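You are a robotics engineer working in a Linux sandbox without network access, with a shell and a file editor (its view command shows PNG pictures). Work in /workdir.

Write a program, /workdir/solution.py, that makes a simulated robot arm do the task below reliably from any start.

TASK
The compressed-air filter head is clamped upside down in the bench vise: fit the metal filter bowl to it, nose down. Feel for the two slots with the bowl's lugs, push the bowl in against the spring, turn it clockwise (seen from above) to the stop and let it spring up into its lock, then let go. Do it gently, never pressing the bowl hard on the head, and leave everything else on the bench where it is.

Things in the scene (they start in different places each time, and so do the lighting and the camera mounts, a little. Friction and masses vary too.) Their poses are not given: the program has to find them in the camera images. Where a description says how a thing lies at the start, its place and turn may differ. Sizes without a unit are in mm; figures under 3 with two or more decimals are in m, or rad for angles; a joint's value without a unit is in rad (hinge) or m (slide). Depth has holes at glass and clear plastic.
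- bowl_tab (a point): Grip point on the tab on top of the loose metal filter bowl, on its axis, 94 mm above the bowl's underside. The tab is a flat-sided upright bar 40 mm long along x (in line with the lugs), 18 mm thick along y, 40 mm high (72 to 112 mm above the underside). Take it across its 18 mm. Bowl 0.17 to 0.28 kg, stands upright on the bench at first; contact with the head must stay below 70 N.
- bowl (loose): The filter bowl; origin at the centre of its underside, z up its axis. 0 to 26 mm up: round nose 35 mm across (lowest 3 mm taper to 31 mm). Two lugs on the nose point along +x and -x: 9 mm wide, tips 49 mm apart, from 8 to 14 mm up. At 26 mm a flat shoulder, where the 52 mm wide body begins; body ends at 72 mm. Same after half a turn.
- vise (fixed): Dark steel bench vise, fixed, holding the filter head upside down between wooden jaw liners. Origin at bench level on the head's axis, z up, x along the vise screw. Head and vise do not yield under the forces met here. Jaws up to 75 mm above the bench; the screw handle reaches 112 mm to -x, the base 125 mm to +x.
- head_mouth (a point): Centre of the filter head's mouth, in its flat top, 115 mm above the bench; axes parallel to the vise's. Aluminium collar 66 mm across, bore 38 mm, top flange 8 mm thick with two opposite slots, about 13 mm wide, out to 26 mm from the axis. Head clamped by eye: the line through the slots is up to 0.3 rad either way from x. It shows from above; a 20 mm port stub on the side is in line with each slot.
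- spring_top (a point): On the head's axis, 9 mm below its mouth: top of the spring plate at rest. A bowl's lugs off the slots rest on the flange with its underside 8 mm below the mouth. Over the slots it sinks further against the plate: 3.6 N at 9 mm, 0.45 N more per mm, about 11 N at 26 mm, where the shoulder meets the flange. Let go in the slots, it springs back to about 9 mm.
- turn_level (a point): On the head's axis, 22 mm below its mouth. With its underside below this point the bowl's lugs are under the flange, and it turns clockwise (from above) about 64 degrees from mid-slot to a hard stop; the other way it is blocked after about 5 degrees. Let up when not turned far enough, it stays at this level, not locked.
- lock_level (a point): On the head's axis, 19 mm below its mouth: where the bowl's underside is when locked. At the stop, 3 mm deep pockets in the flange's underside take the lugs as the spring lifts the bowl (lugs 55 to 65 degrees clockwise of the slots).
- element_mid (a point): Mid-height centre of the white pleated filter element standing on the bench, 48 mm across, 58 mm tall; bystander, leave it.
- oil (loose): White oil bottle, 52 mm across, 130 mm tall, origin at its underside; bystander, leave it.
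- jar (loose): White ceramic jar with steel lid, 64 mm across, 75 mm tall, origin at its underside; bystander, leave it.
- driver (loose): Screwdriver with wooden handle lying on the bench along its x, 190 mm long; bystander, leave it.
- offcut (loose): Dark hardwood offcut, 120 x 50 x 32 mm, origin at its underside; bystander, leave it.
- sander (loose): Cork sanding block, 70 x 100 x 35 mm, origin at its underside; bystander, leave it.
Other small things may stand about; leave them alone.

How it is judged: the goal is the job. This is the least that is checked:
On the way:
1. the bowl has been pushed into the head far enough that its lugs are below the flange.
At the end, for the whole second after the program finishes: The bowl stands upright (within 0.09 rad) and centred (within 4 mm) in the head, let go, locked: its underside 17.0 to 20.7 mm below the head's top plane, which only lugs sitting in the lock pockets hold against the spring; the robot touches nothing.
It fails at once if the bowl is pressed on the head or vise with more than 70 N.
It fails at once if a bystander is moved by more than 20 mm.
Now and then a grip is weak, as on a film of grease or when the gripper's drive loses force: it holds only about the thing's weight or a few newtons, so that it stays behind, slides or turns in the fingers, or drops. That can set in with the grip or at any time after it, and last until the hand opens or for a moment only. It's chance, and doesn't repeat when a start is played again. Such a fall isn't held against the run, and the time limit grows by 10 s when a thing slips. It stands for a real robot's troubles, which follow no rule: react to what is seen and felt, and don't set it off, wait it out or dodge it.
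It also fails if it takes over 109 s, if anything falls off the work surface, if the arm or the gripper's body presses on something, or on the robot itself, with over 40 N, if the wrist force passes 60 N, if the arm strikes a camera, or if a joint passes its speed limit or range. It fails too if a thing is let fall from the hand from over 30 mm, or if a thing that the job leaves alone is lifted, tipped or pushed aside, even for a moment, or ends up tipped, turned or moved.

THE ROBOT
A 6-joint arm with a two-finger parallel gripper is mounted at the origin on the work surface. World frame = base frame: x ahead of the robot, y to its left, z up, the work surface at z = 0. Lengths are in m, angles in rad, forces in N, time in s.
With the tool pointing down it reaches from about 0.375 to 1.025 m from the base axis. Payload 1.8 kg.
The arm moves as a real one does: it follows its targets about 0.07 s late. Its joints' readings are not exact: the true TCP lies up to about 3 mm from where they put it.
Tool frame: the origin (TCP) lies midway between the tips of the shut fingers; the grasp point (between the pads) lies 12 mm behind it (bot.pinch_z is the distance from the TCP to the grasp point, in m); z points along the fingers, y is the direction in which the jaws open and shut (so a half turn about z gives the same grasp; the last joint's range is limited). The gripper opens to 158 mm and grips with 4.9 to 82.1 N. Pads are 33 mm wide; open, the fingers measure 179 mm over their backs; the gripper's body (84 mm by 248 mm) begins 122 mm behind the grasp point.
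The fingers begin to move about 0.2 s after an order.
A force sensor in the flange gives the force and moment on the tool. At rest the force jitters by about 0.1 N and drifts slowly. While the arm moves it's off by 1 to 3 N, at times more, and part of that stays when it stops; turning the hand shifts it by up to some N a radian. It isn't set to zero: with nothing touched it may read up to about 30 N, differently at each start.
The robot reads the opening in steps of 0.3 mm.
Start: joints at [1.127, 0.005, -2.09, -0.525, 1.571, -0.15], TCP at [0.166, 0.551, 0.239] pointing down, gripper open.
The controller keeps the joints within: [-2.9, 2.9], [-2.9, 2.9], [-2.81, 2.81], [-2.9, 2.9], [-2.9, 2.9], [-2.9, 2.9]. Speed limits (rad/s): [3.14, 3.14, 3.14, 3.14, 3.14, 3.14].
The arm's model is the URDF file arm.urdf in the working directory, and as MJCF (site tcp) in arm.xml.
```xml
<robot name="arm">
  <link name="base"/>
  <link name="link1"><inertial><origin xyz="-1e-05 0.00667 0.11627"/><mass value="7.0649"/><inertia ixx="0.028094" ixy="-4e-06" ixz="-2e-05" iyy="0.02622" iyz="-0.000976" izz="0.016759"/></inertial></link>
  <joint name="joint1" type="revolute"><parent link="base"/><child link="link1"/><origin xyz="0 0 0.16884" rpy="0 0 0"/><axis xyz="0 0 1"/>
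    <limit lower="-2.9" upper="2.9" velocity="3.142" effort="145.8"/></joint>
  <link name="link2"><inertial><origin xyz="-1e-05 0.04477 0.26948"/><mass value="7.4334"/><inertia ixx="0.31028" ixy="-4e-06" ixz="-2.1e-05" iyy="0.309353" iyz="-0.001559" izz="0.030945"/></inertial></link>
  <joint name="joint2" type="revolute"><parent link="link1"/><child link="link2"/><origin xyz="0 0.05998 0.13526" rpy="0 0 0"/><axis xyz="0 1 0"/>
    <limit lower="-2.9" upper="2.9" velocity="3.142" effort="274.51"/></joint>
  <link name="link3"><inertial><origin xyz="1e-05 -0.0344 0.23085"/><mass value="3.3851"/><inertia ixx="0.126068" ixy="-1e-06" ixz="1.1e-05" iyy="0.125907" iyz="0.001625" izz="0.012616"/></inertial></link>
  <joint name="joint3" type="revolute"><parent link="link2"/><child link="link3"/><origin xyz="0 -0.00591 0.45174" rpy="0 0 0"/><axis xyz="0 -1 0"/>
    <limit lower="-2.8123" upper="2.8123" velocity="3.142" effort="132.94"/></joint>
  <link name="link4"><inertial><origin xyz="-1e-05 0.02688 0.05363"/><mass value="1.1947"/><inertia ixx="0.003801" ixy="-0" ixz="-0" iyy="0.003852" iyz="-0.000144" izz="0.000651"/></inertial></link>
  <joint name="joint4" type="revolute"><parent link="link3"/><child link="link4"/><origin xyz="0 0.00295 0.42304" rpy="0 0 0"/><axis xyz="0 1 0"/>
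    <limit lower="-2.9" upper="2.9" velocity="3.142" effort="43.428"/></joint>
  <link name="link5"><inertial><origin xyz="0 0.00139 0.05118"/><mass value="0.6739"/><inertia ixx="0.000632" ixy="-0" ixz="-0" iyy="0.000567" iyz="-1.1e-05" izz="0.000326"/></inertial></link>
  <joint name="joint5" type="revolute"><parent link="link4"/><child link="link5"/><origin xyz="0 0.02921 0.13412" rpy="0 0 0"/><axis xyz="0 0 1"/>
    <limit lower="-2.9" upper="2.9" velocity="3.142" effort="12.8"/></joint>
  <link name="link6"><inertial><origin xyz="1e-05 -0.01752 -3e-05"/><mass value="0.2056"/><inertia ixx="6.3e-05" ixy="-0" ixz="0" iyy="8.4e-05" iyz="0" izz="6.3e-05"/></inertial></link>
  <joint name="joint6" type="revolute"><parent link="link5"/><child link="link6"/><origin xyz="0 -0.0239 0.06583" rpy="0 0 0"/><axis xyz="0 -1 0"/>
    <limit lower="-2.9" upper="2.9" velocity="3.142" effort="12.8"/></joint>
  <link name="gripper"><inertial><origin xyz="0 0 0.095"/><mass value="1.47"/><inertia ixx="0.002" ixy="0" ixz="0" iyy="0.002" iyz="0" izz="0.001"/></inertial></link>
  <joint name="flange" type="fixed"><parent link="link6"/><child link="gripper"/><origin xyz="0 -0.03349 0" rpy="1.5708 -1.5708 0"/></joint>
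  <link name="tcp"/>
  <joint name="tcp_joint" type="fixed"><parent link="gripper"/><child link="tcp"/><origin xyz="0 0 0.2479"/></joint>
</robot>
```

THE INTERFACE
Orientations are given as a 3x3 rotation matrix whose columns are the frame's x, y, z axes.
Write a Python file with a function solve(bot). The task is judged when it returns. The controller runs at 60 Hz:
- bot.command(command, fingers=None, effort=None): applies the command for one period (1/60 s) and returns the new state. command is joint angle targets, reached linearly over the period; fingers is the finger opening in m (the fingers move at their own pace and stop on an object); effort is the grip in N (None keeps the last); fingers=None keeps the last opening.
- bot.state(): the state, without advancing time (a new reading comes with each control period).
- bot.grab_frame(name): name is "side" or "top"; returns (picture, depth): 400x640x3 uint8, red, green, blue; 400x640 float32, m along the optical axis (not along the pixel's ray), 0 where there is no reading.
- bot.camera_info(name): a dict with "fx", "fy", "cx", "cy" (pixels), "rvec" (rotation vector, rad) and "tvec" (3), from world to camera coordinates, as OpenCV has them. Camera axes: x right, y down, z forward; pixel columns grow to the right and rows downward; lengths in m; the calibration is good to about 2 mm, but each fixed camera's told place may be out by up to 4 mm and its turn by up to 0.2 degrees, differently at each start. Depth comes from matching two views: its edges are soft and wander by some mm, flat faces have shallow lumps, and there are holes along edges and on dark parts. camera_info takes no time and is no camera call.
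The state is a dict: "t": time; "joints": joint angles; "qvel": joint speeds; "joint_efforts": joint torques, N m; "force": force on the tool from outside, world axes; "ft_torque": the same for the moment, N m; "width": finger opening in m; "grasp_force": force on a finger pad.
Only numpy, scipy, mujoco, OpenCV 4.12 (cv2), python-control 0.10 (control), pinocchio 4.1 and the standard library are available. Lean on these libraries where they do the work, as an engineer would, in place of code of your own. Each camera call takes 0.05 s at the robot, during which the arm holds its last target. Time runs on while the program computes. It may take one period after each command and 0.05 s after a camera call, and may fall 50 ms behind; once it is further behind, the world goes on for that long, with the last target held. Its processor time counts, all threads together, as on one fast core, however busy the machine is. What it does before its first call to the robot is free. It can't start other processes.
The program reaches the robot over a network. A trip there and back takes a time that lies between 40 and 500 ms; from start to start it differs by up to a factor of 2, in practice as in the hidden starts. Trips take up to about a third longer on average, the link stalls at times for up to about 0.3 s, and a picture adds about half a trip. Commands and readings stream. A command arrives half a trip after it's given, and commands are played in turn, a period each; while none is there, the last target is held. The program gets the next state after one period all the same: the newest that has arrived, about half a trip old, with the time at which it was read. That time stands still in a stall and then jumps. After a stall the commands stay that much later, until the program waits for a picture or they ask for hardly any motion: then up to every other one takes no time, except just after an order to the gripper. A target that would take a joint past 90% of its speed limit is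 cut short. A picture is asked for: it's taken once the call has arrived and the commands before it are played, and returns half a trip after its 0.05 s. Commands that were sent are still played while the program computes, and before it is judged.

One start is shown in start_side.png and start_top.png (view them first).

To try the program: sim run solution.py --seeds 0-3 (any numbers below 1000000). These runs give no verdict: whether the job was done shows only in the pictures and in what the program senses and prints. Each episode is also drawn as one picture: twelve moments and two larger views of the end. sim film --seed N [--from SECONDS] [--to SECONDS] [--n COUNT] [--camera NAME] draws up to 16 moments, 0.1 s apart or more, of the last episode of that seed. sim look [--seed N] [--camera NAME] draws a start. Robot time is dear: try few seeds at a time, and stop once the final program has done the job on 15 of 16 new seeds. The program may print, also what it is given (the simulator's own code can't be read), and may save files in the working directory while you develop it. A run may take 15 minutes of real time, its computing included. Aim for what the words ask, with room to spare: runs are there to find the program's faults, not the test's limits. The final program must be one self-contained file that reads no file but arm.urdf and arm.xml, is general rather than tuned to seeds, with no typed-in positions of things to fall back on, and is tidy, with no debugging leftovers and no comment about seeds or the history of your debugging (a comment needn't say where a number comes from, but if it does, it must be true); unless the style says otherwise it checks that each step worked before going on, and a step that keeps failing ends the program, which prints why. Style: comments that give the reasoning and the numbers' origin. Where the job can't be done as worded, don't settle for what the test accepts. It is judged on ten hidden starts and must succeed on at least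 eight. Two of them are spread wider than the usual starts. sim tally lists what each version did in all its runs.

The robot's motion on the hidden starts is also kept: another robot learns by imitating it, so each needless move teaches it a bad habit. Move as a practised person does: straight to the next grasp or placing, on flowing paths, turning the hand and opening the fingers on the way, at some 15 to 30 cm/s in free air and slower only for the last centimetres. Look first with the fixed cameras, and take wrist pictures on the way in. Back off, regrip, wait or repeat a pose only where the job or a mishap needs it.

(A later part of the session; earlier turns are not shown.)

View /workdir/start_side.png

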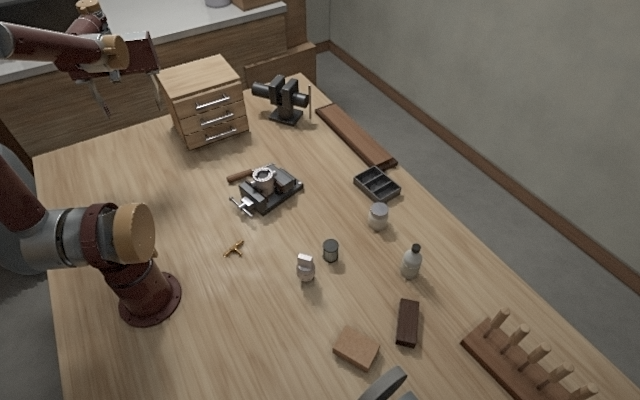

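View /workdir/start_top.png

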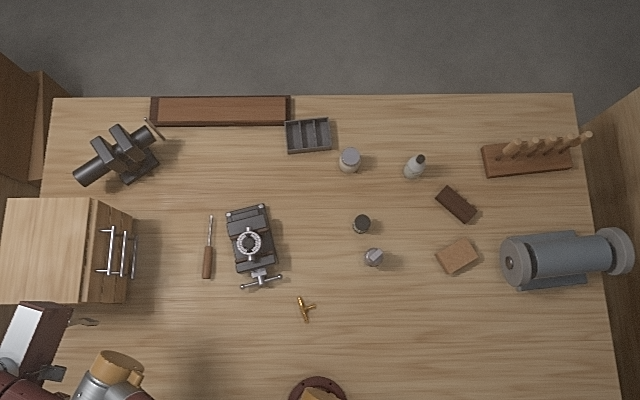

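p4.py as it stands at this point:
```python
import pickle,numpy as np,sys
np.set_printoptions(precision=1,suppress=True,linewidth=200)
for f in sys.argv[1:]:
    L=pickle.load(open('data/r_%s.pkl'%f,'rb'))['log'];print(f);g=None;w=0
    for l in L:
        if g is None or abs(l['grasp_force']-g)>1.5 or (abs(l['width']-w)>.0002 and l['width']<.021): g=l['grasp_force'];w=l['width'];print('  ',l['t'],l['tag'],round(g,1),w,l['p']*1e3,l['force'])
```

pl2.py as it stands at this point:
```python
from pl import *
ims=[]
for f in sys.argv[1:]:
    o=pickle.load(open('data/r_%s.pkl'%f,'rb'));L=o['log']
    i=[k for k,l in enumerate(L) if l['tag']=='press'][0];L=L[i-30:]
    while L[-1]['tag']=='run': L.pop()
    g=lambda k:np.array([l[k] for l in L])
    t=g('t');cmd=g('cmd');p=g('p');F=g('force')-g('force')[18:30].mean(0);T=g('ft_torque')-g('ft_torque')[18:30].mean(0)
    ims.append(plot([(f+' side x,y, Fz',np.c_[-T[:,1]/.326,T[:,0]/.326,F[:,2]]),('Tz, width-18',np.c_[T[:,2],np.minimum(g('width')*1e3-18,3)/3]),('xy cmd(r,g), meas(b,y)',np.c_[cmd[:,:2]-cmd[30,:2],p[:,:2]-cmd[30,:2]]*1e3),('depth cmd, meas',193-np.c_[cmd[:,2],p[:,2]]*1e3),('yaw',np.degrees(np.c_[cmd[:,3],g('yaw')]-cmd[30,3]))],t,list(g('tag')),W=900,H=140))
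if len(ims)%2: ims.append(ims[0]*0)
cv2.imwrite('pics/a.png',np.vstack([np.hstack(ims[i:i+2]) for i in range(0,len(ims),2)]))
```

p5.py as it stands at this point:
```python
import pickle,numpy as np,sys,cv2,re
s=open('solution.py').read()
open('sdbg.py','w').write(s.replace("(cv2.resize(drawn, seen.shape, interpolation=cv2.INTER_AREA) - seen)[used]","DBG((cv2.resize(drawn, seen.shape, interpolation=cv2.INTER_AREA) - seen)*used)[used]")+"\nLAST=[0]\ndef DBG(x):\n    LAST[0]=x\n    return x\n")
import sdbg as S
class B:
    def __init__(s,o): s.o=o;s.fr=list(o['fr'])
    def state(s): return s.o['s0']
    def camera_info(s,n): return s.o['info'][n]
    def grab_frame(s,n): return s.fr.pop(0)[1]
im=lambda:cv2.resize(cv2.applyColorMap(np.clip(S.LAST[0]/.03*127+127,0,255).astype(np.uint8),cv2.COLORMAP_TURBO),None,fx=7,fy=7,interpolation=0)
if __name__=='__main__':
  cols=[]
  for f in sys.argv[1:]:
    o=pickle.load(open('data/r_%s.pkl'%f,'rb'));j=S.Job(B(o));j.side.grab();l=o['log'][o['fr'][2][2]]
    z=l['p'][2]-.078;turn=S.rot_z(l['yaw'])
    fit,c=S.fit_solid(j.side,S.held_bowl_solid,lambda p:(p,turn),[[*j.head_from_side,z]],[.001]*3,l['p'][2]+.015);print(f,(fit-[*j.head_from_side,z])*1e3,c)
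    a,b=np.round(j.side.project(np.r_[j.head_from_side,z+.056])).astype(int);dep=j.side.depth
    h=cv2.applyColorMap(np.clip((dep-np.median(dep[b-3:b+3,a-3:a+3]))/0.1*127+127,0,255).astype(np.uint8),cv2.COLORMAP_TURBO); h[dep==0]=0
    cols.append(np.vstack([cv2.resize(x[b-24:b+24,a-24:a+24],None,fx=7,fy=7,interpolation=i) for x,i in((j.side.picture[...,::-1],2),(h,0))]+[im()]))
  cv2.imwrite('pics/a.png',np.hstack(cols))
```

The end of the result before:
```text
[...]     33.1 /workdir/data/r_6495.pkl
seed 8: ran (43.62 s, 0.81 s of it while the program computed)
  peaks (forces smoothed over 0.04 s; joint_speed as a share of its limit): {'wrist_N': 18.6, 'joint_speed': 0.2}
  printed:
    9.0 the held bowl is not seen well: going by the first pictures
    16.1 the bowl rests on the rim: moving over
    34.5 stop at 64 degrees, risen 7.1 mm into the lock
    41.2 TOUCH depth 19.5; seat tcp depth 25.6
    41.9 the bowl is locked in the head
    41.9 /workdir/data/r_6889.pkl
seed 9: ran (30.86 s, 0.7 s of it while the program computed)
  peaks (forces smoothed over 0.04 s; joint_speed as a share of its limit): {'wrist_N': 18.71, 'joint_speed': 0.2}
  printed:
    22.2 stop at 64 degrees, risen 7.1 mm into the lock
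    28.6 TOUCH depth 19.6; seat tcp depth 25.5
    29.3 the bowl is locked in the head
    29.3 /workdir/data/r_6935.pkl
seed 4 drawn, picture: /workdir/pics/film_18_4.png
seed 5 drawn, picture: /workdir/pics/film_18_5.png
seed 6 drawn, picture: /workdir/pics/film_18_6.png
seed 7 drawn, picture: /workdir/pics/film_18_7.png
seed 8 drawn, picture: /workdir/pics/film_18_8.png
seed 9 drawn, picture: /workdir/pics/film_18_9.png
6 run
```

```bash
cd /workdir; sed -i "s/=='press'/=='sink_in'/; s/while L\[-1\]\['tag'\]=='run': L.pop()/while L[-1]['tag']=='run': L.pop()/" pl2.py; sed -i 's/    def state(s): return s.o/    pinch_z=.0115\n    def state(s): return s.o/' p5.py; python3 p5.py 6493 6497 6499 6495 6889 6935; cp pics/a.png pics/b.png; python3 pl2.py 6493 6499 6495 6889; python3 p4.py 6499 | head -20
```

View /workdir/pics/b.png

View /workdir/pics/a.png

```text
6493 [ 2.32707066 -6.51994464 -2.89928922] 0.6720707598411946
6497 [ 1.39407191 -1.05571423 -1.75552408] 0.5430550884418017
6499 [-1.6993417  3.4503046 -4.5800721] 1.276898393038694
6495 [-0.05307861 -0.14858002 -0.2178782 ] 0.8548282363650004
6889 [-2.84074571 -5.89636356 -4.24071527] 1.2140548767972175
6935 [-0.23335438 -1.98647225 -1.05436868] 0.6548485345810843
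6499
   1.4583 fetch 0.0 0.15779 [165.1 548.7 237.2] [-2.6  6.9  1. ]
   6.7083 grip 0.1 0.01984 [ 557.8 -318.7   78.8] [-2.2  1.6  1.4]
   6.725 grip 29.5 0.01798 [ 557.7 -318.7   78.7] [-2.4  2.8  1.5]
   21.1 seat 31.0 0.01798 [628.8 210.1 166.7] [-1.6  5.   7.3]
   22.2333 seat 32.5 0.01798 [628.9 210.1 162.8] [-3.1  5.9  9.3]
   22.9583 seat 34.2 0.01798 [629.  210.1 160.4] [-3.3  5.7 10.6]
   23.075 seat 35.8 0.01798 [629.1 210.2 160.4] [-4.6  4.8 12.4]
   23.45 turn 37.3 0.01798 [630.2 210.  160.4] [-4.5  4.2 15.5]
   23.7083 turn 23.3 0.01798 [630.4 210.  160.4] [-5.2  4.1 17.5]
   27.8 turn 21.7 0.01798 [630.2 209.3 160.6] [1.3 3.  9.2]
   30.9917 let_rise 19.7 0.01798 [630.9 209.8 167.4] [2.7 3.1 1.6]
   31.025 release 18.2 0.01798 [630.6 209.9 167.5] [ 5.1  2.9 -2.7]
   31.3333 release 16.5 0.01798 [629.7 210.  167.7] [ 6.8  1.7 -6.7]
   31.4 release 17.1 0.01829 [629.6 210.  167.7] [ 7.   1.9 -7.5]
   31.6333 release 3.7 0.0186 [629.5 210.  167.7] [2.  0.9 0.8]
   31.65 release 0.9 0.02046 [629.  209.9 167.7] [-0.6  0.4 -1.1]
   33.2417 run 0.0 0.01736 [630.2 215.9 235.1] [-2.2  1.1  1.3]
   33.2583 run 0.0 0.01271 [630.2 215.9 235.2] [-2.1  1.4  1.3]
   33.275 run 0.0 0.00899 [630.2 215.9 235.2] [-2.3  1.1  1.3]
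```

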